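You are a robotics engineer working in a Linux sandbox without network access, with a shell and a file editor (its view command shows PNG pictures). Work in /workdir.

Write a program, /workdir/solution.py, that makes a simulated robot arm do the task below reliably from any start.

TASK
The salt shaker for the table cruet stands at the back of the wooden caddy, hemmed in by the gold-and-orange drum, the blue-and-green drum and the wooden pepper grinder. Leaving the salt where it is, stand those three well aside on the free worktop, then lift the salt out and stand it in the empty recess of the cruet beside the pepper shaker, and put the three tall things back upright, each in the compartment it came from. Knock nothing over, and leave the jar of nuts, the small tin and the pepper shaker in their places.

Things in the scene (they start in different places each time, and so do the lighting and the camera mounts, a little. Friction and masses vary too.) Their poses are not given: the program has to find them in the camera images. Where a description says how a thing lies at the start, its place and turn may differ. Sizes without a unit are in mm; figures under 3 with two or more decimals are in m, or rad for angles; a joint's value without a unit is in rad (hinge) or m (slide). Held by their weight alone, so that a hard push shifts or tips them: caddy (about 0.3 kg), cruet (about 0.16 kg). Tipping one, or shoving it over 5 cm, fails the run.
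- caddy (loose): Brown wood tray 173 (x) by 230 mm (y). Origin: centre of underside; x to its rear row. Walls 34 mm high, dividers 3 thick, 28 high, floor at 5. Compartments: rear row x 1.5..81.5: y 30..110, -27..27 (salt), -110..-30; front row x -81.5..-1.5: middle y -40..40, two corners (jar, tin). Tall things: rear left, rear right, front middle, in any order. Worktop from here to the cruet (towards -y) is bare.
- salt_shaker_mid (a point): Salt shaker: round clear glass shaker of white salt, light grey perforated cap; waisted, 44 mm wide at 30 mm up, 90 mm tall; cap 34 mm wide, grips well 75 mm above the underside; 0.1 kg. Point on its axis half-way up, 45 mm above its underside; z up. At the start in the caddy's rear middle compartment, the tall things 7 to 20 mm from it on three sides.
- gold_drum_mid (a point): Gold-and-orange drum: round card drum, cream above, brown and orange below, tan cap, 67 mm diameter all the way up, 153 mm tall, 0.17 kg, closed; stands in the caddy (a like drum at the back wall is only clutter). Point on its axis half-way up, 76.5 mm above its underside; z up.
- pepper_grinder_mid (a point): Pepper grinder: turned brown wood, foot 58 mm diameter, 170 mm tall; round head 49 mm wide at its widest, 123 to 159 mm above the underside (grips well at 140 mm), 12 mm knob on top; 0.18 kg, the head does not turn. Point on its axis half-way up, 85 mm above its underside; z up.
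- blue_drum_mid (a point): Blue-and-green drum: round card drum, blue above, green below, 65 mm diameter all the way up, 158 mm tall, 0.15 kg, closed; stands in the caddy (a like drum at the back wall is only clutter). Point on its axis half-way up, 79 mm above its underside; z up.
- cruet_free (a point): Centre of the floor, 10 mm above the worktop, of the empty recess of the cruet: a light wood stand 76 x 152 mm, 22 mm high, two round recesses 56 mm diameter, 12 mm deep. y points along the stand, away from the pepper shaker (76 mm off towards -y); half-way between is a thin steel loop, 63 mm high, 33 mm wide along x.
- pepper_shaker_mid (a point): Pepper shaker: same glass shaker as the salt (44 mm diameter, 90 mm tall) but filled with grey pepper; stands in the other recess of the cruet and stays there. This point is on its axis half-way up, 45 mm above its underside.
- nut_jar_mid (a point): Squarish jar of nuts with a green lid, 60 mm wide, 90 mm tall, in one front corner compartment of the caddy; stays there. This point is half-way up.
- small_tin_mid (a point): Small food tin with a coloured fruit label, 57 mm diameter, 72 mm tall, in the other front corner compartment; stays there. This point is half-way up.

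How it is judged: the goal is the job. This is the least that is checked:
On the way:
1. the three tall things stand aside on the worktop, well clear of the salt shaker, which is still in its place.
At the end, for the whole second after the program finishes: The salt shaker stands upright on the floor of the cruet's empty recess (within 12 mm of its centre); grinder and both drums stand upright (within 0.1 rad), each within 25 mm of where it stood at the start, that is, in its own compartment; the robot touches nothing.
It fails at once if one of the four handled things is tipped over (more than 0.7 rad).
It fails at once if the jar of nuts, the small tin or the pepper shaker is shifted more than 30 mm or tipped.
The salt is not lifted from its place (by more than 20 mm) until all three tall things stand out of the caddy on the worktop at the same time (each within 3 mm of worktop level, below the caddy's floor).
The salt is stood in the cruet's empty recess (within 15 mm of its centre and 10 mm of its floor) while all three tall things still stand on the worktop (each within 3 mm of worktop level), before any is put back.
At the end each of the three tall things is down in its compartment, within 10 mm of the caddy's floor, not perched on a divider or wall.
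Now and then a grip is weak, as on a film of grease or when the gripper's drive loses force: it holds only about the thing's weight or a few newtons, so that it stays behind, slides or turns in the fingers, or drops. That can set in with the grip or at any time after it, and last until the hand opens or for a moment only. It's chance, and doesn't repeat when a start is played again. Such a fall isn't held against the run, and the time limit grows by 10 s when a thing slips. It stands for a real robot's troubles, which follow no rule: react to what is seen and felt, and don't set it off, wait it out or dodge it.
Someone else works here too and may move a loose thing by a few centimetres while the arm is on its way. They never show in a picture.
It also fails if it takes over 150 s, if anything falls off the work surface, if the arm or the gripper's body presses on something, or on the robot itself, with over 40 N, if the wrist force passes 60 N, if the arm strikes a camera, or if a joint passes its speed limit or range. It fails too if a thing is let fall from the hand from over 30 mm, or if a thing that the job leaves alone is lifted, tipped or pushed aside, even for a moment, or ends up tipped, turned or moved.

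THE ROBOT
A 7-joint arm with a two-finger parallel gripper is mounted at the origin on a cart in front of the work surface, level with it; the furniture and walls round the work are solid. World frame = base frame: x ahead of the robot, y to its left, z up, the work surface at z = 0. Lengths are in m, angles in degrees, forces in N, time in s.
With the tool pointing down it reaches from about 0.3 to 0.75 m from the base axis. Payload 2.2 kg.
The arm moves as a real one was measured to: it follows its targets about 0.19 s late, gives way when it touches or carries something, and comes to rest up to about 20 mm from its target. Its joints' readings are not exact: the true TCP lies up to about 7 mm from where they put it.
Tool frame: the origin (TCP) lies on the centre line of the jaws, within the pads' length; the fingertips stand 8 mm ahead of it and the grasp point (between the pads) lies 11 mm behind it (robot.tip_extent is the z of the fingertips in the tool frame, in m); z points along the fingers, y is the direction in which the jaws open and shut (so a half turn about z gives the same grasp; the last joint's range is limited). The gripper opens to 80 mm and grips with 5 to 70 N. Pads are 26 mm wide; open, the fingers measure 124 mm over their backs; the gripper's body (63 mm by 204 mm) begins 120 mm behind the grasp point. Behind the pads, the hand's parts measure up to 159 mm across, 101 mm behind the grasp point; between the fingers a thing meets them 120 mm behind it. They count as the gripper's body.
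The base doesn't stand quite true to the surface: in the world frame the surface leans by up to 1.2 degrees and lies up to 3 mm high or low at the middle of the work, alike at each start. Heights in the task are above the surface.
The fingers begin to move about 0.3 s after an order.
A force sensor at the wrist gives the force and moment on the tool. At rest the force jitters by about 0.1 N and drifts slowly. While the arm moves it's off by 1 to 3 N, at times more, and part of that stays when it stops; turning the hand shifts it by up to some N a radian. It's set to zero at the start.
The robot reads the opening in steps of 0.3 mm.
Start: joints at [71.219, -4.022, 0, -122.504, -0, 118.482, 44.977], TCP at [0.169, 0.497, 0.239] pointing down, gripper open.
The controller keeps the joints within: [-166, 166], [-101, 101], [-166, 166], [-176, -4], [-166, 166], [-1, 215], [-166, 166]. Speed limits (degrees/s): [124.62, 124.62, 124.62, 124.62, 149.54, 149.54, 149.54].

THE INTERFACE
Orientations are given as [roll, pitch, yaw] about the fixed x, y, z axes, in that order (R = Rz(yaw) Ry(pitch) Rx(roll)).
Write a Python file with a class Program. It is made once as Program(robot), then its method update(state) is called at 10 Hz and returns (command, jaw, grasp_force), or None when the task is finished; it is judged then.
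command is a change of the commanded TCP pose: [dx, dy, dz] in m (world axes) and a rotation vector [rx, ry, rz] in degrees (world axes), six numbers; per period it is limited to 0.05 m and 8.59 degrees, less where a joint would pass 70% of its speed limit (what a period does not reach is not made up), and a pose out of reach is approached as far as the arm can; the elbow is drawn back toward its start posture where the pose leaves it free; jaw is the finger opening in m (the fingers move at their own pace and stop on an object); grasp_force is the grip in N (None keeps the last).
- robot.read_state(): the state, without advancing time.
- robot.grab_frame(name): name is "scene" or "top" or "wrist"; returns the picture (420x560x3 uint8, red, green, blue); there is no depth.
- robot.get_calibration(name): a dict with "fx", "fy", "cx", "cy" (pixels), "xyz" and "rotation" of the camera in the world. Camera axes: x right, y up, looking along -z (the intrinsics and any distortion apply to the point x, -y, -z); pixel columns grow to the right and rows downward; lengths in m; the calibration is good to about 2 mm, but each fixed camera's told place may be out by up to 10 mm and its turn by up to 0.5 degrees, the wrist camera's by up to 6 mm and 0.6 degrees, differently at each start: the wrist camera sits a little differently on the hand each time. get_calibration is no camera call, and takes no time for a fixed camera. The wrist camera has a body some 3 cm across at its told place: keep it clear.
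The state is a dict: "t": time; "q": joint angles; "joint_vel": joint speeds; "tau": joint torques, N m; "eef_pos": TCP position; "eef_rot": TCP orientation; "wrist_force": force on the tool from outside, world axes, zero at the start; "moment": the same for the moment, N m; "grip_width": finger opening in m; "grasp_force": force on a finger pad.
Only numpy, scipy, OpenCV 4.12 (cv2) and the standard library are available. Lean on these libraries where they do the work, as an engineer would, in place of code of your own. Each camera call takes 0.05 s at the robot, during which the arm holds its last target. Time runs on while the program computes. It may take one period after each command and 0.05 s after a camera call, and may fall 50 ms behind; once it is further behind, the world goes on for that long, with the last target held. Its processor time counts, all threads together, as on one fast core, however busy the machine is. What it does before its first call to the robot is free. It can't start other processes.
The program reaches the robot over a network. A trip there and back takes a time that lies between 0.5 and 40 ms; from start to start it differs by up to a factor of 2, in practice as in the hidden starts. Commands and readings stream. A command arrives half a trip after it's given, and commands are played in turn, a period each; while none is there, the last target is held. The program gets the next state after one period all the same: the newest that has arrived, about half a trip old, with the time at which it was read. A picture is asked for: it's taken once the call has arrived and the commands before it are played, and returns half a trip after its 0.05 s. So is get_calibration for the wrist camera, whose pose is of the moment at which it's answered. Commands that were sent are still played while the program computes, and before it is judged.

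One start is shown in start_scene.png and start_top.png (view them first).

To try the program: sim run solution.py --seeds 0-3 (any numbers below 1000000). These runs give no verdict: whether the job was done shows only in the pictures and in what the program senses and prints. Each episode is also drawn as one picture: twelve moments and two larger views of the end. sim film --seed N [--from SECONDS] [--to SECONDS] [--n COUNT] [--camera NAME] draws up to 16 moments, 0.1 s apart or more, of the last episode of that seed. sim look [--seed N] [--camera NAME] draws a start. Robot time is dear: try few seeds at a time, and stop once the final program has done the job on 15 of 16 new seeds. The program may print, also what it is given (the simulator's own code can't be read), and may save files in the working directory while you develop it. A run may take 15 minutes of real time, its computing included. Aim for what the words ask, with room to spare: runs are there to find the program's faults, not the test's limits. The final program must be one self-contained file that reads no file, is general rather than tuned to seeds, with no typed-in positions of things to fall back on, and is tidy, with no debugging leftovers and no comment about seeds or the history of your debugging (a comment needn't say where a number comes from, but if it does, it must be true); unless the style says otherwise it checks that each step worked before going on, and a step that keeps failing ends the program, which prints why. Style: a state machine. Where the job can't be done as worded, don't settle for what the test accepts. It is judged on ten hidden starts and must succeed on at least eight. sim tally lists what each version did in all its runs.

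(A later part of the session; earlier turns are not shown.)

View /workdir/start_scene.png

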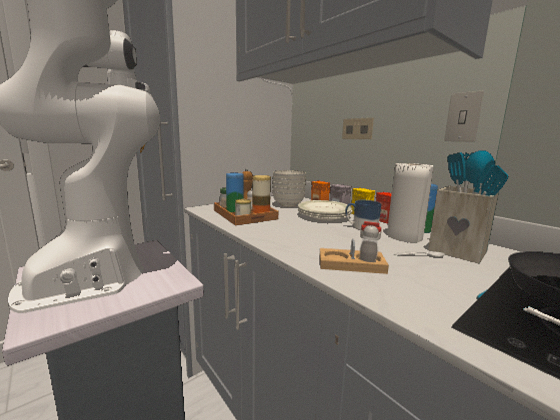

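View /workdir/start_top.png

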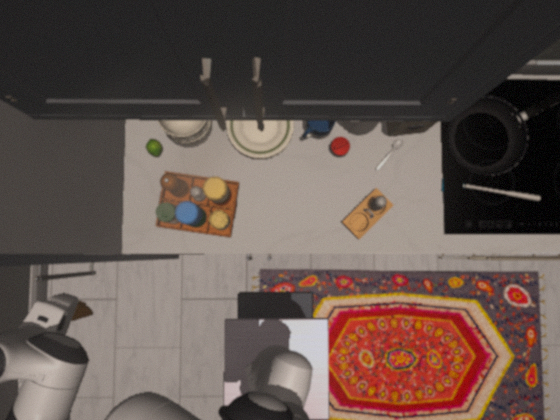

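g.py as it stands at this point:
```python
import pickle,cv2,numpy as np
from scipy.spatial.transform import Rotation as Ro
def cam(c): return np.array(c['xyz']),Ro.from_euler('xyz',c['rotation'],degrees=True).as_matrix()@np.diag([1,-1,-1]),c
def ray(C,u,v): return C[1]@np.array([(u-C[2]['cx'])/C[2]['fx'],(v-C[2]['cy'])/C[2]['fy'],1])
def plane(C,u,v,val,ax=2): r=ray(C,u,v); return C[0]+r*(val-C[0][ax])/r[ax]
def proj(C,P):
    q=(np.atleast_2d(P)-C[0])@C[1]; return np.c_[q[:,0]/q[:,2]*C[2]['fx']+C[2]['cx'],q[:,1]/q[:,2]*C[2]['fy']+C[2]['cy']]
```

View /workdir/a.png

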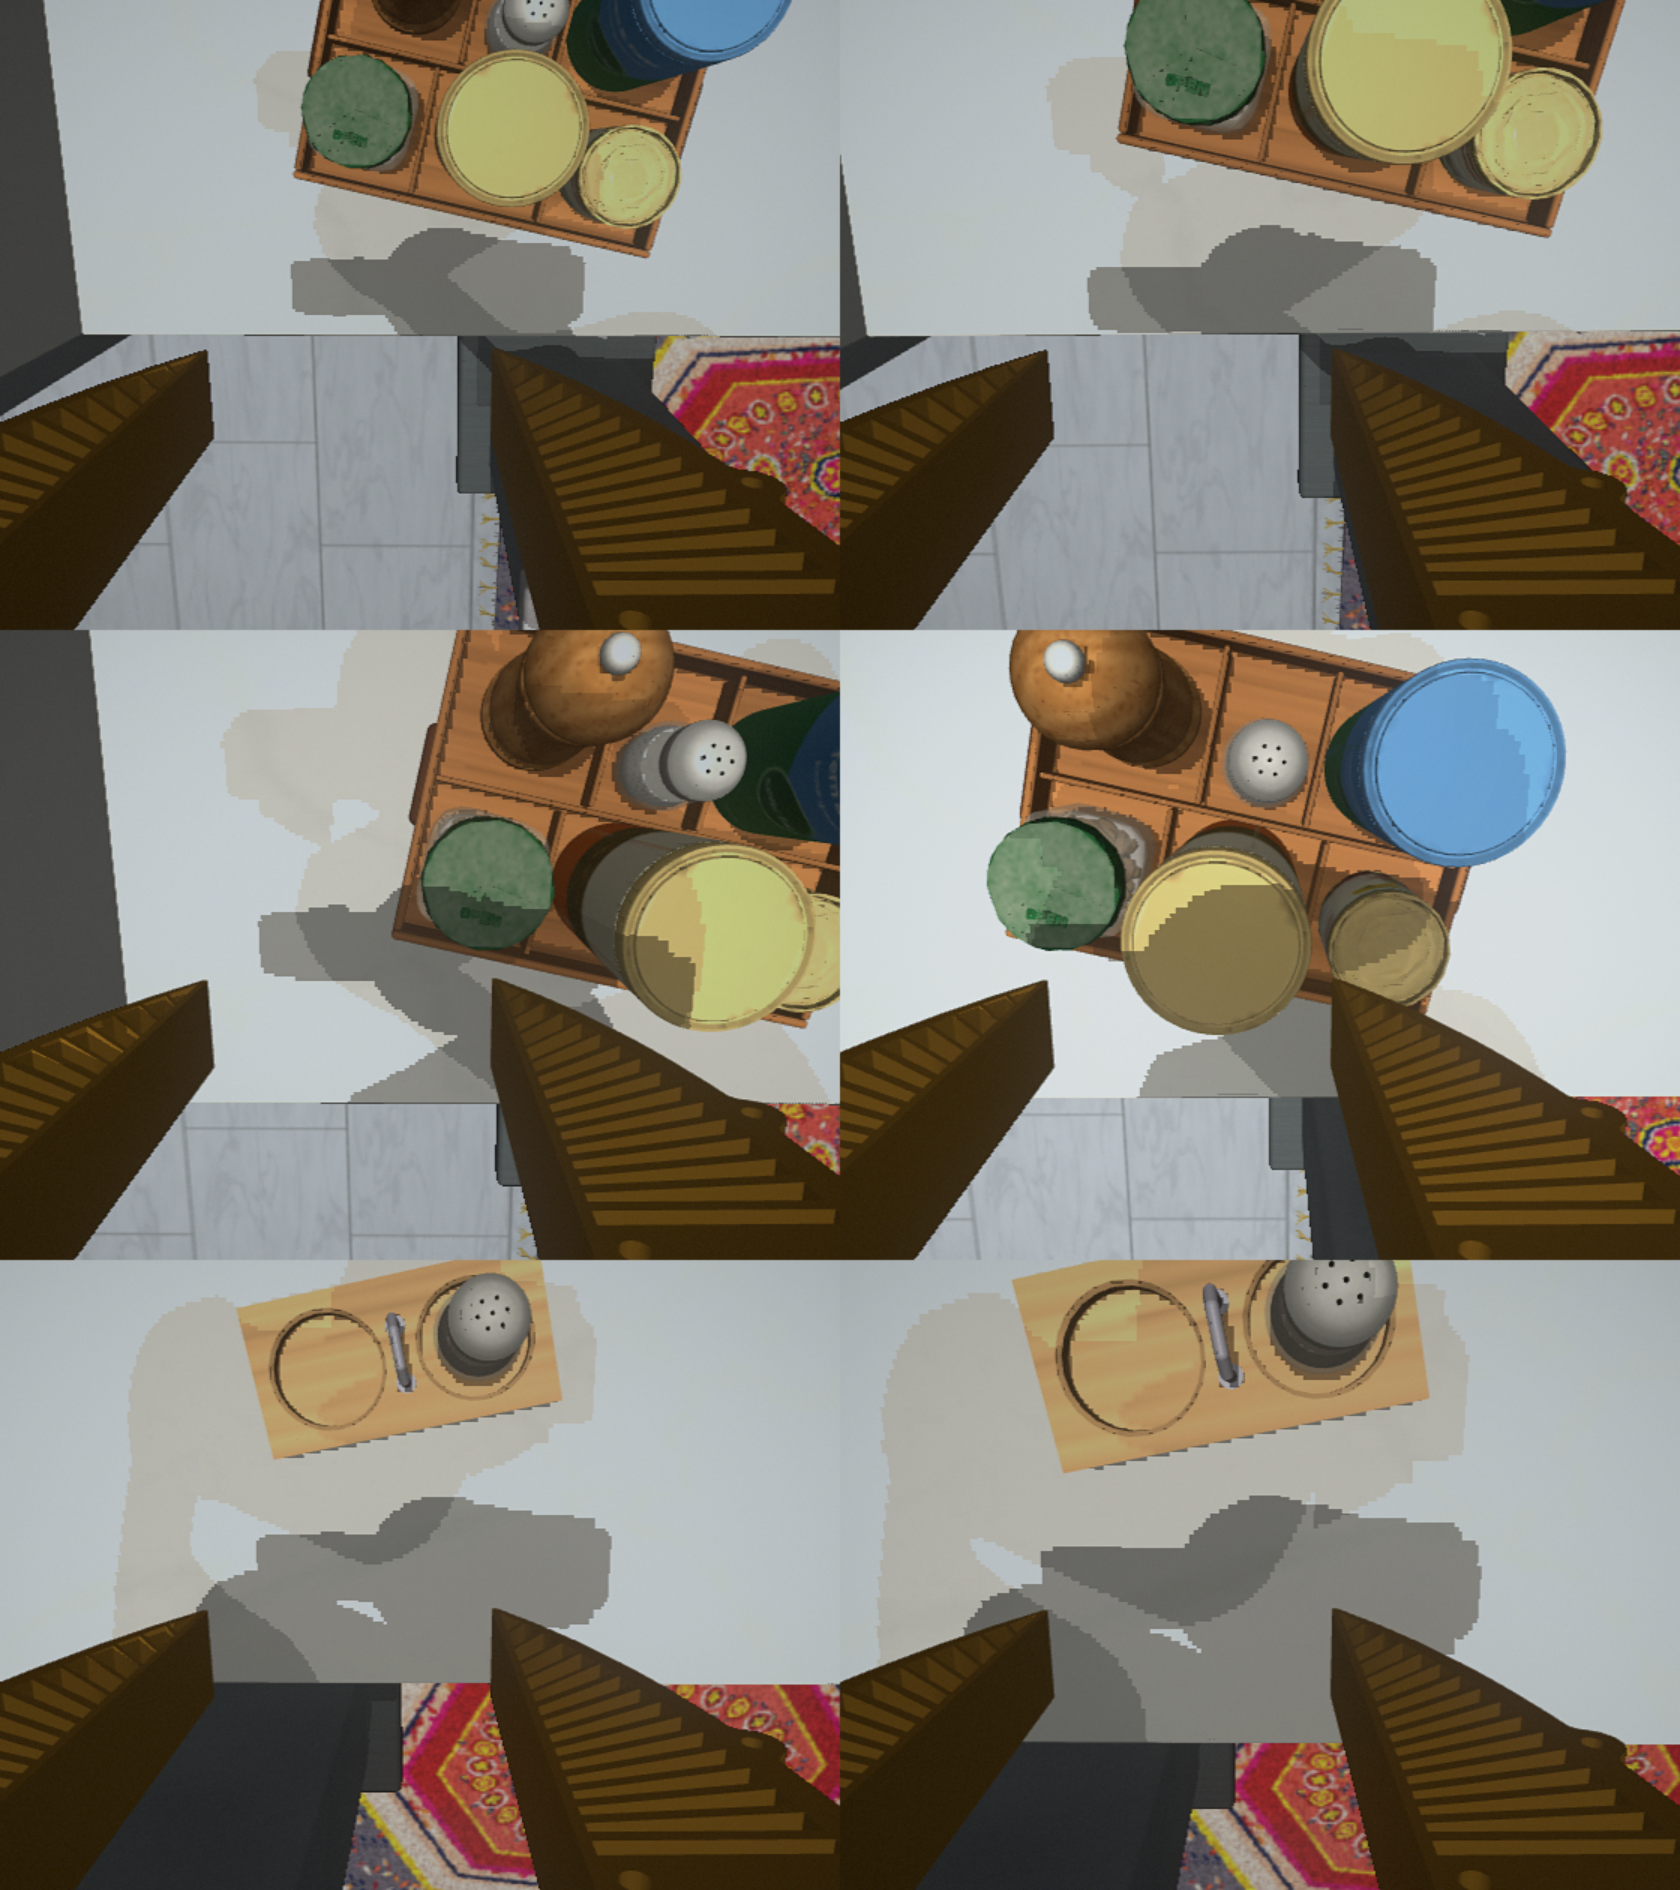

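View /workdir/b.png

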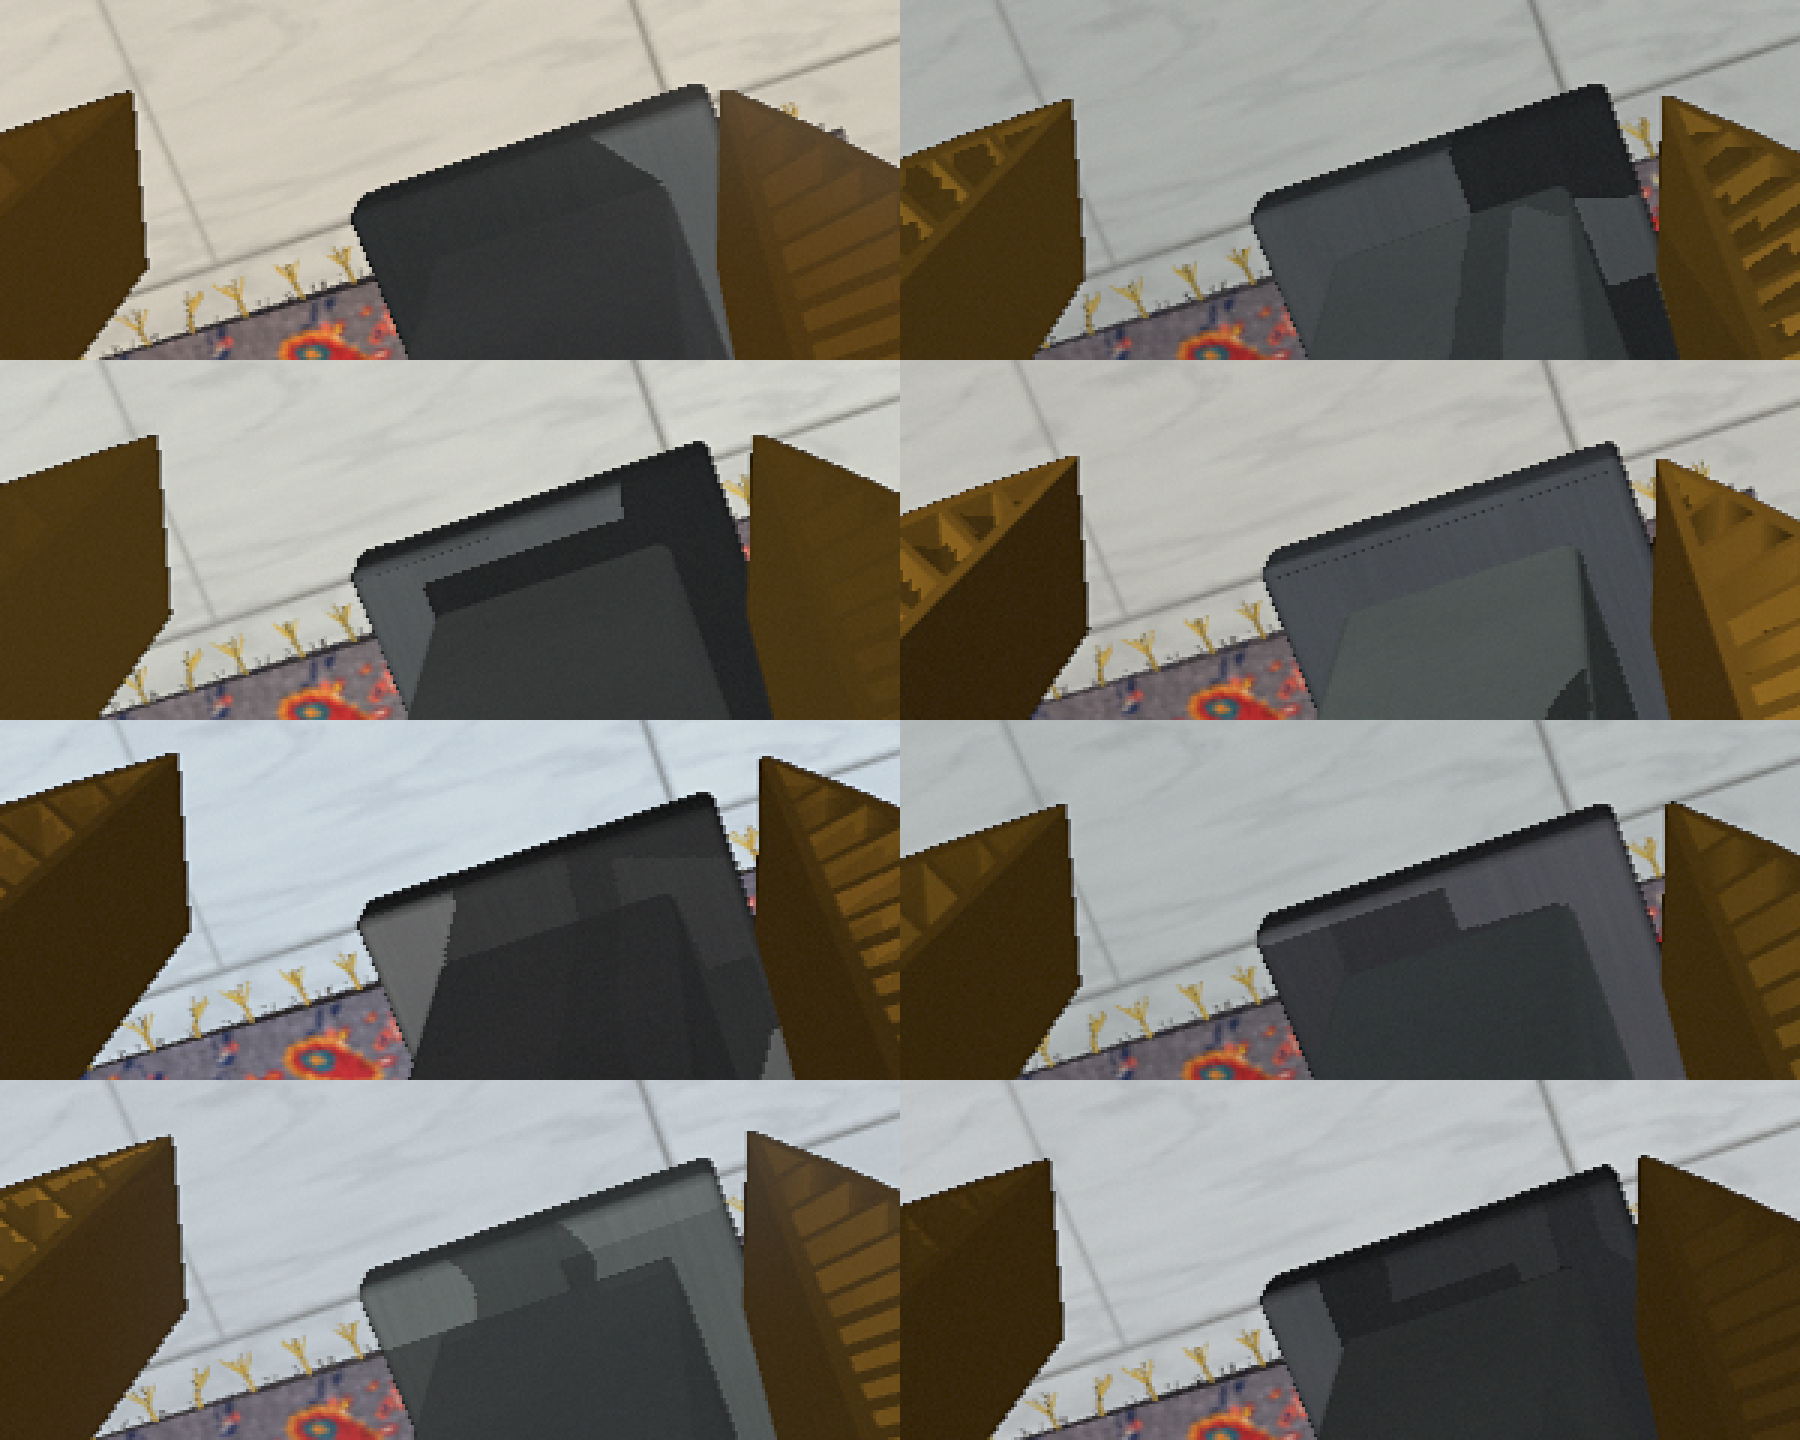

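```bash
cd /workdir; cat > v4.py <<'E'
from g import *
np.set_printoptions(precision=2,suppress=True,linewidth=200)
D=[pickle.load(open('d/s%03d.pkl'%i,'rb')) for i in range(8)]
def corners(im):
    f=im.astype('float32')+5
    m=((np.log(f[...,0]/f[...,2])>.6)&(f[...,0]<190)).astype('uint8'); m=cv2.morphologyEx(m,cv2.MORPH_OPEN,np.ones((2,2),'uint8'))
    out=[]
    n,l=cv2.connectedComponents(m)
    for seed,sg in (((40,330),1),((400,380),-1)):
        v,u=np.nonzero(l==l[seed[1],seed[0]])
        k=(v<310)&(u<370); v,u=v[k],u[k]
        i=np.argmax(sg*u-v); j=np.argmax(sg*u+(.3 if sg>0 else .1)*v)
        out+=[(u[i],v[i]),(u[j],v[j])]
    return np.array(out,float)
A=[]
for d in D:
    c=corners(d['wrist'][0]); W=cam(d['wrist'][1]); st=d['st']; R=Ro.from_euler('xyz',st['eef_rot'],degrees=True).as_matrix()
    T=(R.T@(W[0]-st['eef_pos']),R.T@W[1],W[2])
    P=np.array([plane(T,*x,.008) for x in c])*1e3; A.append(P); print(c.ravel(),P[:,:2].ravel(),P[2,1]-P[0,1],P[3,1]-P[1,1])
print(np.mean(A,0),np.std(A,0))
for k in (8,9):
  log,pics=pickle.load(open('d/e%03d.pkl'%k,'rb'))
  for p in pics:
    if p[0] in('g','g2') and p[1]=='wrist':
        W=cam(p[3]); st=p[4]; R=Ro.from_euler('xyz',st['eef_rot'],degrees=True).as_matrix()
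        print(st['grip_width'],R.T@(W[0]-st['eef_pos'])*1e3,Ro.from_matrix(R.T@W[1]).as_euler('xyz',degrees=True),corners(p[2]).ravel())
E
python3 v4.py
```

```text
[124. 247. 129. 305. 321. 247. 320. 305.] [  9.2  -44.54 -16.68 -44.42   9.18  36.91 -16.7   37.  ] 81.45289441925338 81.41786102993989
[137. 249. 141. 309. 335. 248. 331. 289.] [  8.35 -39.22 -18.51 -39.41   8.77  42.71  -9.38  41.51] 81.93098574162241 80.92762791721051
[132. 242. 137. 300. 332. 241. 330. 302.] [ 11.35 -41.06 -14.39 -40.83  11.77  41.4  -15.32  41.24] 82.46371209911933 82.06892457631741
[139. 248. 142. 307. 333. 249. 332. 309.] [  8.75 -38.35 -17.61 -38.92   8.3   41.91 -18.56  42.18] 80.25976353112975 81.0965799882764
[139. 228. 143. 286. 335. 229. 333. 288.] [ 17.36 -37.76  -8.   -37.85  16.92  42.5   -8.93  42.35] 80.2616972001291 80.20152095843025
[135. 245. 140. 304. 336. 244. 333. 289.] [ 10.06 -39.95 -16.22 -39.71  10.47  43.05  -9.4   42.32] 82.99849175094221 82.03934938262151
[137. 235. 142. 292. 342. 248. 329. 292.] [ 14.35 -38.78 -10.75 -38.45   8.74  45.61 -10.77  40.7 ] 84.39877729152721 79.1556139891066
[130. 243. 134. 302. 328. 242. 326. 301.] [ 10.95 -41.96 -15.28 -42.21  11.37  39.74 -14.84  39.51] 81.69752671047269 81.71245918940153
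[[ 11.3  -40.2    8.  ]
 [-14.68 -40.23   8.  ]
 [ 10.69  41.73   8.  ]
 [-12.99  40.85   8.  ]] [[2.9  2.09 0.  ]
 [3.36 2.04 0.  ]
 [2.65 2.39 0.  ]
 [3.55 1.71 0.  ]]
0.07985600000000001 [  68.14   20.   -176.58] [-13.38   0.01  90.01] [134. 241. 139. 300. 331. 241. 330. 302.]
0.029946 [  68.14   20.04 -176.59] [-13.37   0.01  90.01] [179.  83. 197. 302. 270. 241. 264. 309.]
0.07985600000000001 [  68.13   20.04 -176.57] [-13.38   0.01  90.01] [138. 235. 142. 293. 330. 234. 328. 291.]
0.029946 [  68.15   20.05 -176.65] [-13.37   0.01  90.01] [197. 235. 200. 293. 270. 234. 263. 309.]
```

```bash
cd /workdir; cat > v5.py <<'E'
from g import *
from scipy.optimize import least_squares
np.set_printoptions(precision=3,suppress=True,linewidth=200)
log,pics=pickle.load(open('d/e008.pkl','rb'))
p=[p for p in pics if p[0]=='c'][0]
W=cam(p[3]); st=p[4]; R=Ro.from_euler('xyz',st['eef_rot'],degrees=True).as_matrix()
T=[R.T@(W[0]-st['eef_pos']),R.T@W[1],W[2]]
t=least_squares(lambda t:(proj((t,T[1],T[2]),[[.013,-.04,.008],[.013,.04,.008]])-[[134,240.5],[330,240.5]]).ravel(),T[0]).x
T[0]=t;print(t)
f=p[2].astype('float32')+5
m=(np.log(f[...,0]/f[...,2])>.6)&(f[...,0]<120)
L=[(u,np.argmax(m[235:,u])+234.5) for u in (110,90,70,30,2)]
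Rr=[(u,np.argmax(m[235:,u])+234.5) for u in (350,370,390,430,470,490,520,555)]
print(L,Rr)
for a in range(3):
  nl=np.cross(ray(T,134,240.5),ray(T,*L[a])); nr=np.cross(ray(T,330,240.5),ray(T,*Rr[a]))
  d=np.cross(nl*[1,-1,1],nr); print(d/-d[2])
im=p[2].copy()
for s in(-1,1):
  P=np.array([[.013,.04,.008],[-.013,.04,.008],[.013,.04,-.09],[-.013,.04,-.09],[.016,.066,-.08],[-.016,.066,-.08]])*[1,s,1]
  cv2.polylines(im,[cv2.convexHull(proj(T,P).astype('int32'))],True,(0,255,0))
cv2.imwrite('a.png',cv2.resize(im,None,fx=2,fy=2)[...,::-1])
E
python3 v5.py
```

View /workdir/a.png

```text
[ 0.069  0.02  -0.175]
[(110, np.float64(246.5)), (90, np.float64(252.5)), (70, np.float64(260.5)), (30, np.float64(275.5)), (2, np.float64(285.5))] [(350, np.float64(246.5)), (370, np.float64(255.5)), (390, np.float64(264.5)), (430, np.float64(285.5)), (470, np.float64(309.5)), (490, np.float64(322.5)), (520, np.float64(332.5)), (555, np.float64(369.5))]
[-0.007  0.889 -1.   ]
[ 0.091  0.438 -1.   ]
[ 0.006  0.61  -1.   ]
```

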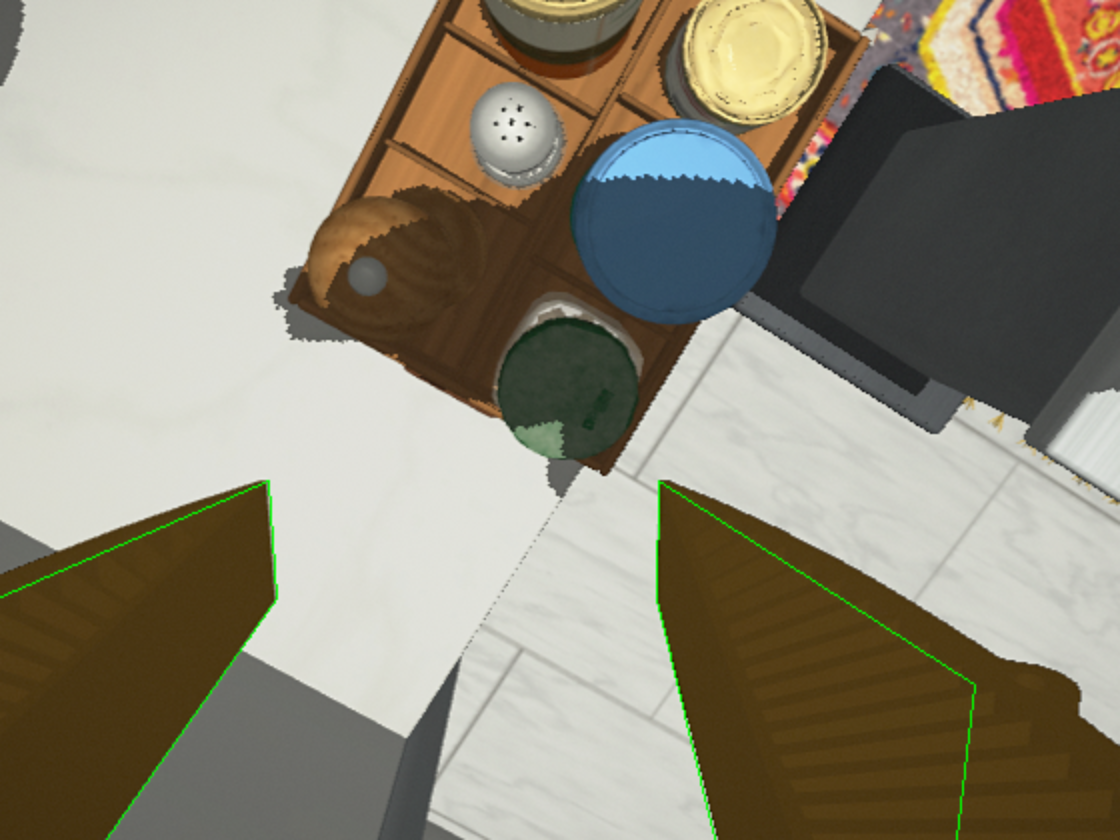

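```bash
cd /workdir; cat > part1.py <<'E'
"""Clear three tall things out of the caddy, move the salt to the cruet, put the three back.

A state machine (Program) runs seven pick-and-place jobs. The top camera gives the rough layout;
the wrist camera, calibrated on the fingers, measures each thing and each destination just before
it is used, and watches the thing while it is held. Lengths are in m, angles in rad.
"""
from dataclasses import dataclass
from itertools import combinations, permutations

import cv2
import numpy as np
from scipy.optimize import least_squares
from scipy.spatial.transform import Rotation

cv2.setNumThreads(1)

UP = np.array([0.0, 0.0, 1.0])

# Furniture.
WORKTOP_X = (0.335, 0.66)       # strip of the worktop in front of the clutter along the back wall
WORKTOP_Y = (-0.48, 0.48)       # from the hob to the side wall
ASIDE_X = (0.405, 0.505)        # clear of the front edge and of the wall cabinet's handles

# Hand.
OPEN = 0.08
TIP = 0.008
PAD_HALF_WIDTH = 0.013
GRIP_FORCE = 40.0

# Caddy and cruet, in their own frames.
CADDY_FLOOR = 0.005
COMPARTMENTS = {"rear right": (0.0415, -0.07), "front middle": (-0.0415, 0.0),
                "rear left": (0.0415, 0.07)}
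COMPARTMENT_HALF = 0.04
SALT_COMPARTMENT = (0.0415, 0.0)
FRONT_CORNERS = ((-0.0415, 0.076), (-0.0415, -0.076))
LOW_THINGS_HEIGHT = 0.1         # jar, tin and shakers all end below this
RECESS = (0.0, 0.038)
PEPPER = (0.0, -0.038)
RECESS_FLOOR = 0.01


def turn(xy, angle):
    """Rotate plane vectors (last axis x, y) by an angle."""
    xy = np.asarray(xy, float)
    c, s = np.cos(angle), np.sin(angle)
    return np.stack([c * xy[..., 0] - s * xy[..., 1], s * xy[..., 0] + c * xy[..., 1]], -1)


def circle(count):
    angle = np.linspace(0, 2 * np.pi, count, endpoint=False)
    return np.c_[np.cos(angle), np.sin(angle), np.zeros(count)]


def grid(centre, spans, steps):
    """All parameter vectors of a regular grid round a centre."""
    axes = [c + step * np.arange(-round(span / step), round(span / step) + 1)
            for c, span, step in zip(centre, spans, steps)]
    return np.stack(np.meshgrid(*axes, indexing="ij"), -1).reshape(-1, len(axes))


def matrix(rpy_degrees):
    return Rotation.from_euler("xyz", rpy_degrees, degrees=True).as_matrix()


@dataclass(eq=False)
class Thing:
    """An upright round thing, recognised by a mark on its top."""
    name: str
    radius: float
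    height: float
    grip_height: float          # TCP above the underside
    grip_width: float
    colour: str                 # colour map in which the mark stands out
    mark_radius: float
    mark_height: float
    pos: np.ndarray = None      # centre of the underside
    home: np.ndarray = None     # where it is put back, in the caddy's frame
    in_caddy: bool = True


@dataclass(eq=False)
class Tray:
    """A wooden box: the caddy or the cruet."""
    name: str
    half: tuple
    height: float
    pose: np.ndarray = None     # x, y, z of the underside's centre, and yaw

    def point(self, xy, z=0.0):
        return np.r_[self.pose[:2] + turn(xy, self.pose[3]), self.pose[2] + z]

    def local(self, points):
        return turn(np.asarray(points)[..., :2] - self.pose[:2], -self.pose[3])

    def distance(self, points):
        return np.linalg.norm(np.maximum(np.abs(self.local(points)) - self.half, 0), axis=-1)


# ---------------------------------------------------------------------------------------------
# Vision

class View:
    """A white-balanced picture with its camera pose (axes: x right, y down, z ahead)."""

    def __init__(self, image, lens, pos, rot):
        self.focal = np.array([lens["fx"], lens["fy"]])
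        self.centre = np.array([lens["cx"], lens["cy"]])
        self.pos, self.rot = pos, rot
        rgb = image.astype(np.float32) + 5
        few = rgb[::8, ::8].reshape(-1, 3)
        few = few[few.max(1) < 1.45 * few.min(1)]
        white = np.median(few[few[:, 1] >= np.median(few[:, 1])], 0)
        self.rgb = [channel * (white.mean() / w) for channel, w in zip(cv2.split(rgb), white)]
        self.hidden = np.zeros(image.shape[:2], np.uint8)
        self.maps = {}

    def colour(self, name):
        """A map that is high on the named surface and changes little in shadow."""
        if name not in self.maps:
            r, g, b = self.rgb
            if name == "wood":
                value = np.clip((np.log(r / b) - 0.18) / 0.25, 0, 1)
            elif name == "grey":
                value = np.clip((0.75 - np.abs(np.log(r / b))) / 0.5, 0, 1)
            elif name == "finger":
                value = np.clip((np.log(g / b) - 0.15) / 0.45, 0, 1)
            elif name == "blue":
                value = 1.5 * np.log(np.maximum(b - np.maximum(r, 0.6 * g), 10))
            elif name == "tan":
                value = 1.5 * np.log(np.maximum(g - b - 0.7 * np.abs(r - g), 10))
            else:               # holes: small dark spots on a grey ground
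                kernel = np.ones((9, 9), np.uint8)
                ground = [cv2.morphologyEx(c, cv2.MORPH_CLOSE, kernel) for c in (r, g, b)]
                grey = cv2.max(ground[0], ground[2]) < 1.25 * cv2.min(ground[0], ground[2])
                value = cv2.erode(grey.astype(np.uint8), np.ones((3, 3))) & (g < 0.55 * ground[1])
            self.maps[name] = value.astype(np.float32)
        return self.maps[name]

    def project(self, points):
        local = (points - self.pos).astype(np.float32) @ self.rot.astype(np.float32)
        return local[..., :2] / np.maximum(local[..., 2:], 1e-3) * self.focal + self.centre

    def on_plane(self, pixels, z):
        rays = np.c_[(pixels - self.centre) / self.focal, np.ones(len(pixels))] @ self.rot.T
        return self.pos + rays * (z - self.pos[2]) / rays[:, 2:]

    def hide(self, points):
        """Leave the convex outline of these points out of all later measurements."""
        pixels = np.clip(self.project(points), -5000, 5000).astype(np.int32)
        cv2.fillConvexPoly(self.hidden, cv2.convexHull(pixels), 1)

    def hide_cylinder(self, foot, radius, height):
        ring = foot + radius * circle(16)
        self.hide(np.r_[ring, ring + height * UP])

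    def sample(self, name, pixels):
        """Values of a colour map at a 2-d array of pixels; NaN where there is nothing to see."""
        image = np.where(self.hidden > 0, np.float32(np.nan), self.colour(name))
        return cv2.remap(image, pixels.astype(np.float32), None, cv2.INTER_LINEAR,
                         borderValue=np.nan)


def search(view, colour, outline, candidates, reach):
    """The candidate whose outline best has the colour inside and not outside, and its score.

    outline maps K parameter vectors to K x N points and their outward normals.
    """
    points, normals = outline(candidates)
    step = (view.sample(colour, view.project(points - reach * normals))
            - view.sample(colour, view.project(points + reach * normals)))
    seen = np.isfinite(step).sum(1)
    score = np.nansum(np.clip(step, -1, 1), 1) / (0.7 * seen + 0.3 * step.shape[1])
    best = np.argmax(score)
    return candidates[best], score[best]


def refine(view, colour, outline, start, sigma, reaches):
    """Fit an outline to the colour's edges; sigma says how far each parameter may be off.

    Returns the parameters and which outline points lie on an edge.
    """
    params = start
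    for reach in reaches:
        points, normals = (a[0] for a in outline(params[None]))
        offsets = np.linspace(-reach, reach, 25)
        pixels = view.project(points[:, None] + offsets[:, None] * normals[:, None])
        profile = view.sample(colour, pixels)
        fall = np.nan_to_num(profile[:, :-4] - profile[:, 4:]).clip(0)
        peak = np.argmax(fall * (1 - 0.4 * np.abs(offsets[2:-2]) / reach), 1)
        weight = fall ** 2 * (np.abs(np.arange(fall.shape[1]) - peak[:, None]) <= 3) + 1e-9
        edges = (weight[..., None] * pixels[:, 2:-2]).sum(1) / weight.sum(1, keepdims=True)
        found = (fall.max(1) > 0.12) & np.isfinite(profile).all(1)
        along = view.project(points + 1e-3 * np.cross(normals, getattr(outline, "axis", UP)))
        across = turn(along - view.project(points), np.pi / 2)
        across /= np.linalg.norm(across, axis=1, keepdims=True)

        def misses(scaled):
            fitted = view.project(outline((start + scaled * sigma)[None])[0][0])
            return ((fitted - edges) * across).sum(1)

        scaled = least_squares(lambda s: np.r_[misses(s - 1)[found], 0.5 * (s - 1)],
                               1 + (params - start) / sigma, loss="cauchy", f_scale=0.7,
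                               diff_step=0.02, xtol=1e-3, max_nfev=10).x - 1
        params = start + scaled * sigma
    return params, found & (np.abs(misses(scaled)) < 1.5)
E
echo
```

```bash
cd /workdir; python3 - <<'E'
s=open('part1.py').read()
s=s[:s.index('def search(')]
s+='''def search(view, colour, outline, candidates, reach):
    """The candidate whose outline best has the colour inside and not outside, and its score.

    outline maps K parameter vectors to K x N points, with their outward normals and tangents.
    """
    points, normals, _ = outline(candidates)
    step = (view.sample(colour, view.project(points - reach * normals))
            - view.sample(colour, view.project(points + reach * normals)))
    seen = np.isfinite(step).sum(1)
    score = np.nansum(np.clip(step, -1, 1), 1) / (0.7 * seen + 0.3 * step.shape[1])
    best = np.argmax(score)
    return candidates[best], score[best]


def refine(view, colour, outline, start, sigma, reaches):
    """Fit an outline to the colour's edges; sigma says how far each parameter may be off.

    Returns the parameters and the outward normals of the points that lie on an edge.
    """
    params, sigma = start, np.asarray(sigma)
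    for reach in reaches:
        points, normals, tangents = outline(params[None])
        points, normals, tangents = (a.reshape(-1, 3) for a in (points, normals, tangents))
        offsets = np.linspace(-reach, reach, 25)
        pixels = view.project(points[:, None] + offsets[:, None] * normals[:, None])
        profile = view.sample(colour, pixels)
        fall = np.nan_to_num(profile[:, :-4] - profile[:, 4:]).clip(0)
        peak = np.argmax(fall * (1 - 0.4 * np.abs(offsets[2:-2]) / reach), 1)
        weight = fall ** 2 * (np.abs(np.arange(fall.shape[1]) - peak[:, None]) <= 3) + 1e-9
        edges = (weight[..., None] * pixels[:, 2:-2]).sum(1) / weight.sum(1, keepdims=True)
        found = (fall.max(1) > 0.12) & np.isfinite(profile).all(1)
        across = turn(view.project(points + 1e-3 * tangents) - view.project(points), np.pi / 2)
        across /= np.linalg.norm(across, axis=1, keepdims=True)

        def misses(scaled):
            fitted = view.project(outline((start + scaled * sigma)[None])[0][0])
            return ((fitted - edges) * across).sum(1)

        scaled = least_squares(lambda s: np.r_[misses(s)[found], 0.5 * s],
                               (params - start) / sigma, loss="cauchy", f_scale=0.7,
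                               xtol=1e-2, max_nfev=10).x
        params = start + scaled * sigma
    return params, normals[found & (np.abs(misses(scaled)) < 1.5)]


def ring_outline(radius, count):
    unit = circle(count)
    return lambda centres: (centres[:, None] + radius * unit, unit, np.cross(unit, UP))


def tray_outline(tray, view, per_side):
    """The tray's silhouette: the foot of each side that faces the camera, the rim of the others."""
    out = np.repeat([[1.0, 0], [-1, 0], [0, 1], [0, -1]], per_side, 0)
    along = np.tile(np.linspace(-0.9, 0.9, per_side), 4)[:, None]
    flat = (out + along * np.abs(out[:, ::-1])) * tray.half
    facing = ((tray.local(view.pos) - flat) * out).sum(1) > 0
    height = np.where(facing, 0.0, tray.height)

    def outline(poses):
        points = np.dstack([poses[:, None, :2] + turn(flat, poses[:, 3:]), poses[:, 2:3] + height])
        normals = np.dstack([turn(out, poses[:, 3:]), np.zeros(points.shape[:2])])
        return points, normals, normals[..., [1, 0, 2]] * [1, -1, 0]
    return outline


def find_tray(view, tray, span, yaw_span, z_sigma):
    """The tray's pose within span of its known one, or None."""
    step = max(0.004, span / 8)
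    yaw_step = step / tray.half[1]
    outline = tray_outline(tray, view, 14)
    pose = tray.pose
    for spans, scale in (((span, span, 0, yaw_span), 1.0), ((step, step, 0, yaw_step), 0.35)):
        candidates = grid(pose, spans, scale * np.array([step, step, 1, yaw_step]))
        pose, score = search(view, "wood", outline, candidates, scale * step + 0.001)
    pose, normals = refine(view, "wood", tray_outline(tray, view, 40), pose,
                           (0.005, 0.005, z_sigma, 0.05), (0.005, 0.003))
    support = np.abs(turn(normals[:, :2], -pose[3])).sum(0)
    return pose if score > 0.35 and support.min() > 6 and support.sum() > 25 else None


def find_holes(view, guess, span):
    """Centre of the ring of holes in a shaker's cap, at the height of the guess, or None."""
    holes = (view.colour("holes") > 0) & (view.hidden == 0)
    _, _, stats, pixels = cv2.connectedComponentsWithStats(holes.astype(np.uint8))
    spots = view.on_plane(pixels[1:], guess[2])
    size = stats[1:, cv2.CC_STAT_AREA]
    keep = (np.linalg.norm(spots - guess, axis=1) < span + 0.008) & (size < 90)
    spots, size = spots[keep], size[keep]
    if len(spots) < 5:
        return None
    near = np.linalg.norm(spots[:, None] - spots, axis=2) < 0.0085
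    cluster = near[np.argmax(near @ np.sqrt(size))]
    cluster &= size >= 0.35 * np.median(np.sort(size[cluster])[-7:])
    return spots[cluster].mean(0) if cluster.sum() >= 5 else None


def find_thing(view, thing, guess, span, drop=0.0):
    """Where the thing's underside is, within span of the guess and up to drop below it, or None."""
    rise = thing.mark_height * UP
    if thing.colour == "holes":
        mark = find_holes(view, guess + rise, span)
        return None if mark is None else mark - rise
    candidates = grid(guess + rise - drop / 2 * UP, (span, span, drop / 2), (0.002, 0.002, 0.003))
    mark, score = search(view, thing.colour, ring_outline(thing.mark_radius, 32), candidates, 0.002)
    mark, normals = refine(view, thing.colour, ring_outline(thing.mark_radius, 72), mark,
                           (0.003, 0.003, 0.003 if drop else 1e-4), (0.003, 0.002))
    return mark - rise if score > 0.4 and len(normals) > 20 else None


def find_trays_roughly(view, trays):
    """Set each tray's pose from the wood-coloured patch of its size in the top picture."""
    strip = np.array([[x, y, 0.02] for x in WORKTOP_X for y in WORKTOP_Y])
    inside = np.zeros_like(view.hidden)
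    cv2.fillConvexPoly(inside, cv2.convexHull(view.project(strip).astype(np.int32)), 1)
    r, _, b = view.rgb
    mask = cv2.morphologyEx(inside & (r > 1.45 * b), cv2.MORPH_CLOSE, np.ones((3, 3)))
    boxes = []
    for contour in cv2.findContours(mask, cv2.RETR_EXTERNAL, cv2.CHAIN_APPROX_SIMPLE)[0]:
        points = view.on_plane(contour[:, 0], 0.025)[:, :2]
        centre, size, degrees = cv2.minAreaRect(points.astype(np.float32))
        yaw = np.radians(degrees + 90 * (size[0] > size[1]))
        boxes.append((np.r_[centre, 0, (yaw + np.pi / 2) % np.pi - np.pi / 2], np.sort(size) / 2))
    for tray in trays:
        error = [np.abs(half - tray.half).max() for _, half in boxes]
        if not error or min(error) > 0.03:
            return False
        tray.pose = boxes[np.argmin(error)][0]
        pose = find_tray(view, tray, 0.03, 0.25, 1e-4)
        if pose is None:
            return False
        tray.pose = pose
    return True


def fit_mount(image, lens, pos, rot, opening):
    """Correct the wrist camera's pose in the tool frame from the fingers' edges, or None."""
    points, normals, tangents = [], [], []
    w = PAD_HALF_WIDTH
    for side in (-1, 1):
        y = side * opening / 2
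        for first, last, normal in (
                ((0.8 * w, y, TIP), (-0.8 * w, y, TIP), (0, -side, 0)),
                ((-w, y, TIP - 0.004), (-w, y, TIP - 0.06), (0, -side, 0)),
                ((w, y + side * 0.003, TIP - 0.004), (w, y + side * 0.011, TIP - 0.024), (1, 0, 0))):
            points += list(np.linspace(first, last, 30))
            normals += [normal] * 30
            tangents += [np.subtract(last, first) / np.linalg.norm(np.subtract(last, first))] * 30
    points, normals, tangents = np.array(points), np.array(normals, float), np.array(tangents)

    def outline(shifts):
        rotations = Rotation.from_rotvec(shifts[:, 3:]).as_matrix()
        return points @ rotations.transpose(0, 2, 1) + shifts[:, None, :3], normals, tangents

    view = View(image, lens, pos, rot)
    candidates = grid(np.zeros(6), (0.008, 0.008, 0.006, 0, 0, 0), [0.0015] * 6)
    shift, _ = search(view, "finger", outline, candidates, 0.0015)
    shift, normals_found = refine(view, "finger", outline, shift, [0.003] * 3 + [0.005] * 3,
                                  (0.003, 0.002, 0.0015))
    back = Rotation.from_rotvec(shift[3:]).as_matrix().T
    return (back @ (pos - shift[:3]), back @ rot) if len(normals_found) > 90 else None


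def hide_fingers(view, tcp, tool, opening):
    w = PAD_HALF_WIDTH + 0.002
    for side in (-1, 1):
        shape = np.array([[x, side * (opening / 2 + y), z] for x in (-w, w) for y, z in (
            (-0.001, TIP), (0.004, TIP), (0.045, -0.06), (0.045, -0.11), (-0.001, -0.11))])
        view.hide(tcp + shape @ tool.T)


def make_things():
    return {"gold": Thing("gold-and-orange drum", 0.0335, 0.153, 0.109, 0.067, "tan", 0.0335, 0.152),
            "blue": Thing("blue-and-green drum", 0.0325, 0.158, 0.109, 0.065, "blue", 0.0325, 0.157),
            "grinder": Thing("pepper grinder", 0.029, 0.170, 0.127, 0.049, "grey", 0.006, 0.164),
            "salt": Thing("salt shaker", 0.022, 0.090, 0.066, 0.034, "holes", 0.006, 0.089)}
'''
open('part1.py','w').write(s)
E
cat > t1.py <<'E'
import pickle,time
from part1 import *
import part1
np.set_printoptions(precision=2,suppress=True,linewidth=200)
F=np.diag([1.,-1,-1])
def mount(im,c,st):
    R=matrix(st['eef_rot']); p=R.T@(c['xyz']-st['eef_pos']); r=R.T@matrix(c['rotation'])@F
    t=time.process_time(); m=fit_mount(im,c,p,r,st['grip_width'])
    if m is None: print('fail'); return
    print('mount',(m[0]-p)*1e3,Rotation.from_matrix(m[1]@r.T).as_rotvec(degrees=True),round(time.process_time()-t,3)); return m
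ims=[]
for i in range(8):
    d=pickle.load(open('d/s%03d.pkl'%i,'rb')); mount(*d['wrist'],d['st'])
for i in range(8):
    d=pickle.load(open('d/s%03d.pkl'%i,'rb'))
    im,c=d['top']; v=View(im,c,c['xyz'],matrix(c['rotation'])@F)
    cad=Tray('caddy',(.0865,.115),.034); cr=Tray('cruet',(.038,.076),.022)
    t=time.process_time(); print(find_trays_roughly(v,[cad,cr]),cad.pose*[1e3,1e3,1e3,57.3],cr.pose*[1e3,1e3,1e3,57.3],round(time.process_time()-t,3))
    T=make_things()
    for n in('gold','blue'):
        print(n,[round(float(search(v,T[n].colour,ring_outline(T[n].mark_radius,32),grid(cad.point(xy,.16),(.015,.015,0),[.003]*3),.008)[1]),2) for xy in COMPARTMENTS.values()],end=' ')
    print()
for k in (8,9):
  log,pics=pickle.load(open('d/e%03d.pkl'%k,'rb'))
  print(k)
  for tag,n,im,c,st in pics:
    if n=='wrist': mount(im,c,st)
E
python3 t1.py
```

```text
fail
mount [ 3.  -1.5  0. ] [0. 0. 0.] 0.302
mount [0. 0. 0.] [0. 0. 0.] 0.769
mount [ 3.   -1.34  0.  ] [0. 0. 0.] 0.073
mount [-4.5  -1.45 -4.5 ] [0. 0. 0.] 0.053
mount [ 0.   -2.25  3.  ] [0. 0. 0.] 0.051
mount [-1.5  0.  -6. ] [0. 0. 0.] 0.057
mount [0.34 1.5  0.  ] [0. 0. 0.] 0.047
True [441.28 247.98  -0.    10.11] [ 445.65 -253.35    0.     37.88] 0.441
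gold [0.1, 0.03, 1.0] blue [0.0, 1.0, 0.0] 
True [458.41 174.52   0.   -11.72] [ 476.3  -302.27    0.     30.3 ] 0.218
gold [0.14, -0.01, 1.0] blue [0.0, 1.0, 0.0] 
True [433.85 163.04   0.     1.94] [ 520.16 -368.37    0.     59.42] 0.172
gold [1.0, 0.01, 0.11] blue [0.0, 1.0, 0.0] 
True [448.21 179.67   0.    -9.57] [ 534.62 -286.64    0.     19.71] 0.178
gold [0.16, 1.0, 0.0] blue [0.0, 0.0, 1.0] 
True [488.11 242.78   0.    -2.04] [ 469.04 -278.44    0.     -8.83] 0.157
gold [1.0, -0.01, 0.16] blue [0.0, 1.0, 0.0] 
True [491.6 217.6   0.    3.9] [ 480.23 -357.84    0.     53.65] 0.168
gold [0.03, -0.0, 1.0] blue [0.0, 1.0, 0.0] 
True [513.58 189.96   0.   -13.05] [ 526.1  -218.77    0.     10.85] 0.164
gold [0.04, 1.0, 0.21] blue [1.0, 0.0, 0.0] 
True [498.47 213.6    0.    -8.51] [ 526.77 -281.64    0.    -42.08] 0.124
gold [0.11, 0.98, 0.01] blue [0.0, 0.0, 1.0] 
8
mount [ 0.   -0.11  0.  ] [0. 0. 0.] 0.061
mount [-1.5  0.   4.5] [0. 0. 0.] 0.041
mount [ 0.   -0.19  0.  ] [0. 0. 0.] 0.043
mount [-1.5 -0.   4.5] [0. 0. 0.] 0.045
mount [-1.44 -0.15  4.11] [-0.    0.01  0.03] 0.054
mount [-1.5  0.   4.5] [0. 0. 0.] 0.038
mount [-1.5  -0.26  4.5 ] [0. 0. 0.] 0.046
mount [-0.2  -0.11 -1.48] [ 0.06  0.   -0.  ] 0.044
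mount [ 1.48  1.46 -6.  ] [-0. -0. -0.] 0.053
mount [0. 0. 0.] [0. 0. 0.] 0.056
mount [0. 0. 0.] [0. 0. 0.] 0.056
9
mount [-1.56 -0.18 -6.  ] [0. 0. 0.] 0.092
fail
mount [-1.5  0.  -6. ] [0. 0. 0.] 0.043
mount [-1.5  -0.92 -2.52] [0. 0. 0.] 0.045
fail
mount [-1.5  0.  -6. ] [0. 0. 0.] 0.043
mount [-1.5 -0.  -6. ] [0. 0. 0.] 0.048
mount [-1.5  0.  -6. ] [0. 0. 0.] 0.041
mount [ 0.    0.29 -6.  ] [0. 0. 0.] 0.045
mount [-1.5  0.  -6. ] [0. 0. 0.] 0.042
mount [-1.5  -0.41 -6.  ] [0. 0. 0.] 0.044
```

```bash
cd /workdir; sed -i 's/local = (points - self.pos).astype(np.float32) @ self.rot.astype(np.float32)/local = (points - self.pos) @ self.rot/' part1.py
cat >> t1.py <<'E'
for k in (8,9):
  log,pics=pickle.load(open('d/e%03d.pkl'%k,'rb'))
  _,_,im,c,st=pics[0]; v=View(im,c,c['xyz'],matrix(c['rotation'])@F)
  cad=Tray('caddy',(.0865,.115),.034); cr=Tray('cruet',(.038,.076),.022); find_trays_roughly(v,[cad,cr])
  print('top',cad.pose*[1e3,1e3,1e3,57.3],cr.pose*[1e3,1e3,1e3,57.3])
  T=make_things(); lay={8:dict(gold=0,blue=1,grinder=2),9:dict(blue=0,gold=1,grinder=2)}[k]
  m=mount(*pics[2][2:])
  for n,t in T.items(): t.pos=cad.point(list(COMPARTMENTS.values())[lay[n]] if n in lay else SALT_COMPARTMENT,.005)
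  for tag,n,im,c,st in pics[3:]:
    if n!='wrist': continue
    R=matrix(st['eef_rot']); t0=time.process_time()
    v=View(im,c,st['eef_pos']+R@m[0],R@m[1]); hide_fingers(v,st['eef_pos'],R,st['grip_width'])
    out=tag+' '
    for n,t in T.items():
        p=find_thing(v,t,t.pos+[0,0,.005*(n in('gold','blue'))],.04,.01*(n in('gold','blue'))); out+=' %s %s'%(n,None if p is None else (p*1e3).round(1))
    t1=time.process_time()
    for t in T.values(): v.hide_cylinder(t.pos,t.radius+.004,t.height)
    for tr in(cad,cr):
        p=find_tray(v,tr,.04,.15,.003); out+=' %s %s'%(tr.name,None if p is None else (p*[1e3,1e3,1e3,57.3]).round(1))
    print(out,round(t1-t0,2),round(time.process_time()-t1,2))
E
OMP_NUM_THREADS=1 OPENBLAS_NUM_THREADS=1 python3 t1.py
```

```text
mount [2.51 4.52 1.31] [-0.01 -0.23  0.43] 0.13
mount [ 4.3  -1.97  2.32] [-0.31 -0.56  0.47] 0.086
mount [ 0.02 -0.25  2.52] [-0.2  -0.25  0.32] 0.084
mount [ 5.41  0.61 -0.29] [ 0.41 -0.66  0.28] 0.087
mount [-4.43 -1.23 -2.38] [ 0.09 -0.13  0.01] 0.084
mount [ 0.3  -1.82  4.38] [-0.18 -0.14  0.38] 0.079
mount [-1.53  0.59 -4.53] [-0.02 -0.08  0.61] 0.08
mount [-0.25  3.    1.34] [0.2  0.02 0.69] 0.081
True [440.46 247.81  -0.02  10.57] [ 445.18 -252.82   -0.     38.1 ] 0.334
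gold [0.09, 0.03, 1.0] blue [0.0, 1.0, 0.0] 
True [458.91 174.64  -0.   -11.49] [ 475.8  -302.26   -0.01   30.21] 0.224
gold [0.15, -0.01, 1.0] blue [0.0, 1.0, 0.0] 
True [433.56 162.77  -0.01   1.89] [ 520.08 -367.94   -0.01   59.45] 0.15
gold [1.0, 0.01, 0.11] blue [0.0, 1.0, 0.0] 
True [447.93 179.97  -0.    -9.41] [ 534.26 -287.1     0.01   19.81] 0.121
gold [0.16, 1.0, 0.0] blue [0.0, 0.0, 1.0] 
True [487.86 242.32  -0.02  -2.12] [ 468.82 -278.1    -0.     -8.92] 0.133
gold [1.0, -0.04, 0.16] blue [0.0, 1.0, 0.0] 
True [491.67 217.4   -0.02   3.92] [ 479.98 -358.25   -0.02   53.56] 0.135
gold [0.03, -0.0, 1.0] blue [0.0, 1.0, 0.0] 
True [512.49 188.8   -0.03 -13.08] [ 526.13 -218.19   -0.02   10.96] 0.134
gold [0.04, 1.0, 0.21] blue [1.0, 0.0, 0.0] 
True [498.16 213.97  -0.01  -8.48] [ 527.12 -281.88    0.    -41.93] 0.177
gold [0.11, 0.98, 0.01] blue [0.0, 0.0, 1.0] 
8
mount [ 0.01 -0.21  2.54] [-0.2  -0.25  0.32] 0.149
mount [-0.13  0.11  3.16] [-0.11 -0.27  0.41] 0.072
mount [-0.55  0.34  2.35] [-0.13 -0.12  0.63] 0.077
mount [-0.3  -0.44  3.19] [-0.23 -0.2   0.28] 0.082
mount [-0.15  0.17  3.19] [-0.09 -0.27  0.44] 0.082
mount [-0.2   0.37  3.11] [-0.09 -0.29  0.57] 0.085
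mount [-0.6   0.04  2.71] [-0.24 -0.17  0.61] 0.079
mount [-0.   -0.46  2.39] [-0.13 -0.26  0.11] 0.083
mount [-14.85   4.37 -16.11] [-0.18  4.99  2.46] 0.083
mount [ 0.71 -0.2   3.47] [-0.12 -0.52  0.29] 0.086
mount [ 0.71 -0.47  3.43] [-0.18 -0.53  0.22] 0.081
9
mount [-1.53  0.64 -4.53] [-0.02 -0.08  0.62] 0.13
mount [-1.63  0.98 -3.91] [ 0.07 -0.13  0.72] 0.076
mount [-1.57  1.42 -4.31] [ 0.08 -0.18  1.04] 0.083
mount [-1.48  0.43 -3.89] [-0.04 -0.14  0.54] 0.081
mount [-1.63  1.   -3.88] [ 0.07 -0.13  0.72] 0.084
mount [-1.51  0.62 -3.78] [ 0.   -0.16  0.63] 0.056
mount [-1.49  1.12 -3.72] [ 0.08 -0.21  0.8 ] 0.061
mount [-1.34  0.94 -3.72] [ 0.07 -0.21  0.69] 0.071
mount [-10.09   5.34 -19.01] [0.63 3.35 1.05] 0.087
mount [-1.03  0.84 -3.86] [ 0.02 -0.3   0.74] 0.079
mount [-0.58  0.61 -3.64] [-0.01 -0.46  0.65] 0.079
top [433.49 162.89  -0.01   1.9 ] [ 520.12 -367.97   -0.01   59.43]
mount [ 0.01 -0.21  2.54] [-0.2  -0.25  0.32] 0.054
a  gold [481.6 105.    6.6] blue [400.4 169.    7.5] grinder [475.9 233.8   5. ] salt [466.7 165.7   5. ] caddy [437.5 166.4  -0.1   1.9] cruet None 0.18 0.15
b  gold None blue [401.2 167.1   6.8] grinder [476.7 232.8   5. ] salt None caddy [438.7 163.5  -1.5   2. ] cruet None 0.22 0.07
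c  gold None blue [400.8 170.2   4.5] grinder [476.4 235.9   5. ] salt [467.4 167.8   5. ] caddy [438.5 170.6  -2.2   1.6] cruet None 0.13 0.07
d  gold [481.8 107.1  -3.7] blue [399.9 169.8   5.4] grinder [475.8 235.9   5. ] salt [466.6 167.7   5. ] caddy [437.3 168.4  -0.2   2.1] cruet None 0.19 0.08
e  gold None blue None grinder [476.2 235.4   5. ] salt [466.7 166.6   5. ] caddy [437.4 167.3  -1.9   2. ] cruet None 0.2 0.08
f  gold [484.1 111.5  17.7] blue None grinder [475.3 234.7   5. ] salt [465.7 166.5   5. ] caddy [436.1 166.6  -1.8   2. ] cruet None 0.16 0.11
g  gold [479.7 102.4   1.6] blue None grinder None salt None caddy [434.  165.7  -0.    2. ] cruet None 0.18 0.1
g2  gold [479.2 104.3  -3.4] blue None grinder None salt None caddy [434.  165.9   0.1   2. ] cruet None 0.2 0.08
h  gold None blue None grinder None salt None caddy None cruet [ 516.4 -363.9    6.2   59.5] 0.12 0.07
i  gold None blue None grinder None salt None caddy None cruet [ 518.2 -361.7    7.3   59.6] 0.15 0.09
top [512.49 188.82  -0.03 -13.03] [ 526.16 -218.15   -0.01   10.83]
mount [-1.53  0.64 -4.53] [-0.02 -0.08  0.62] 0.064
a  gold [491.6 194.8   3.7] blue [551.9 113.5   6.1] grinder None salt [552.7 174.9   5. ] caddy [525.6 184.    3.5 -12.8] cruet None 0.17 0.13
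b  gold [491.8 194.2   7.1] blue [551.5 113.8   9.9] grinder [583.6 237.    5. ] salt [555.6 173.1   5. ] caddy [525.8 181.4  -0.4 -12.6] cruet None 0.15 0.08
c  gold [492.2 196.4   3.4] blue None grinder [584.1 239.4   5. ] salt [555.4 176.2   5. ] caddy [525.8 185.2  -1.3 -12.6] cruet None 0.19 0.09
d  gold [491.8 196.   -5.1] blue None grinder None salt None caddy [524.6 184.8  -1.  -12.6] cruet None 0.14 0.08
e  gold [490. 193.  -5.] blue None grinder [582.8 239.4   5. ] salt [554.8 176.    5. ] caddy [525.2 184.7  -1.2 -12.6] cruet None 0.21 0.1
f  gold [490.1 195.7   2.9] blue [550.7 114.3   5.2] grinder [581.7 238.6   5. ] salt [553.7 175.5   5. ] caddy [523.7 183.   -1.6 -12.7] cruet None 0.19 0.09
g  gold None blue None grinder None salt None caddy [522.2 182.1   0.  -12.6] cruet [ 539.1 -227.8    5.7   11.6] 0.18 0.11
g2  gold None blue None grinder None salt None caddy [522.1 182.4  -0.1 -12.6] cruet [ 538.8 -227.8    5.1   11.5] 0.16 0.11
h  gold None blue None grinder None salt None caddy None cruet [ 535.  -228.6    4.5   11.5] 0.15 0.08
i  gold None blue None grinder None salt None caddy None cruet [ 536.2 -226.8    4.2   11.5] 0.13 0.07
```

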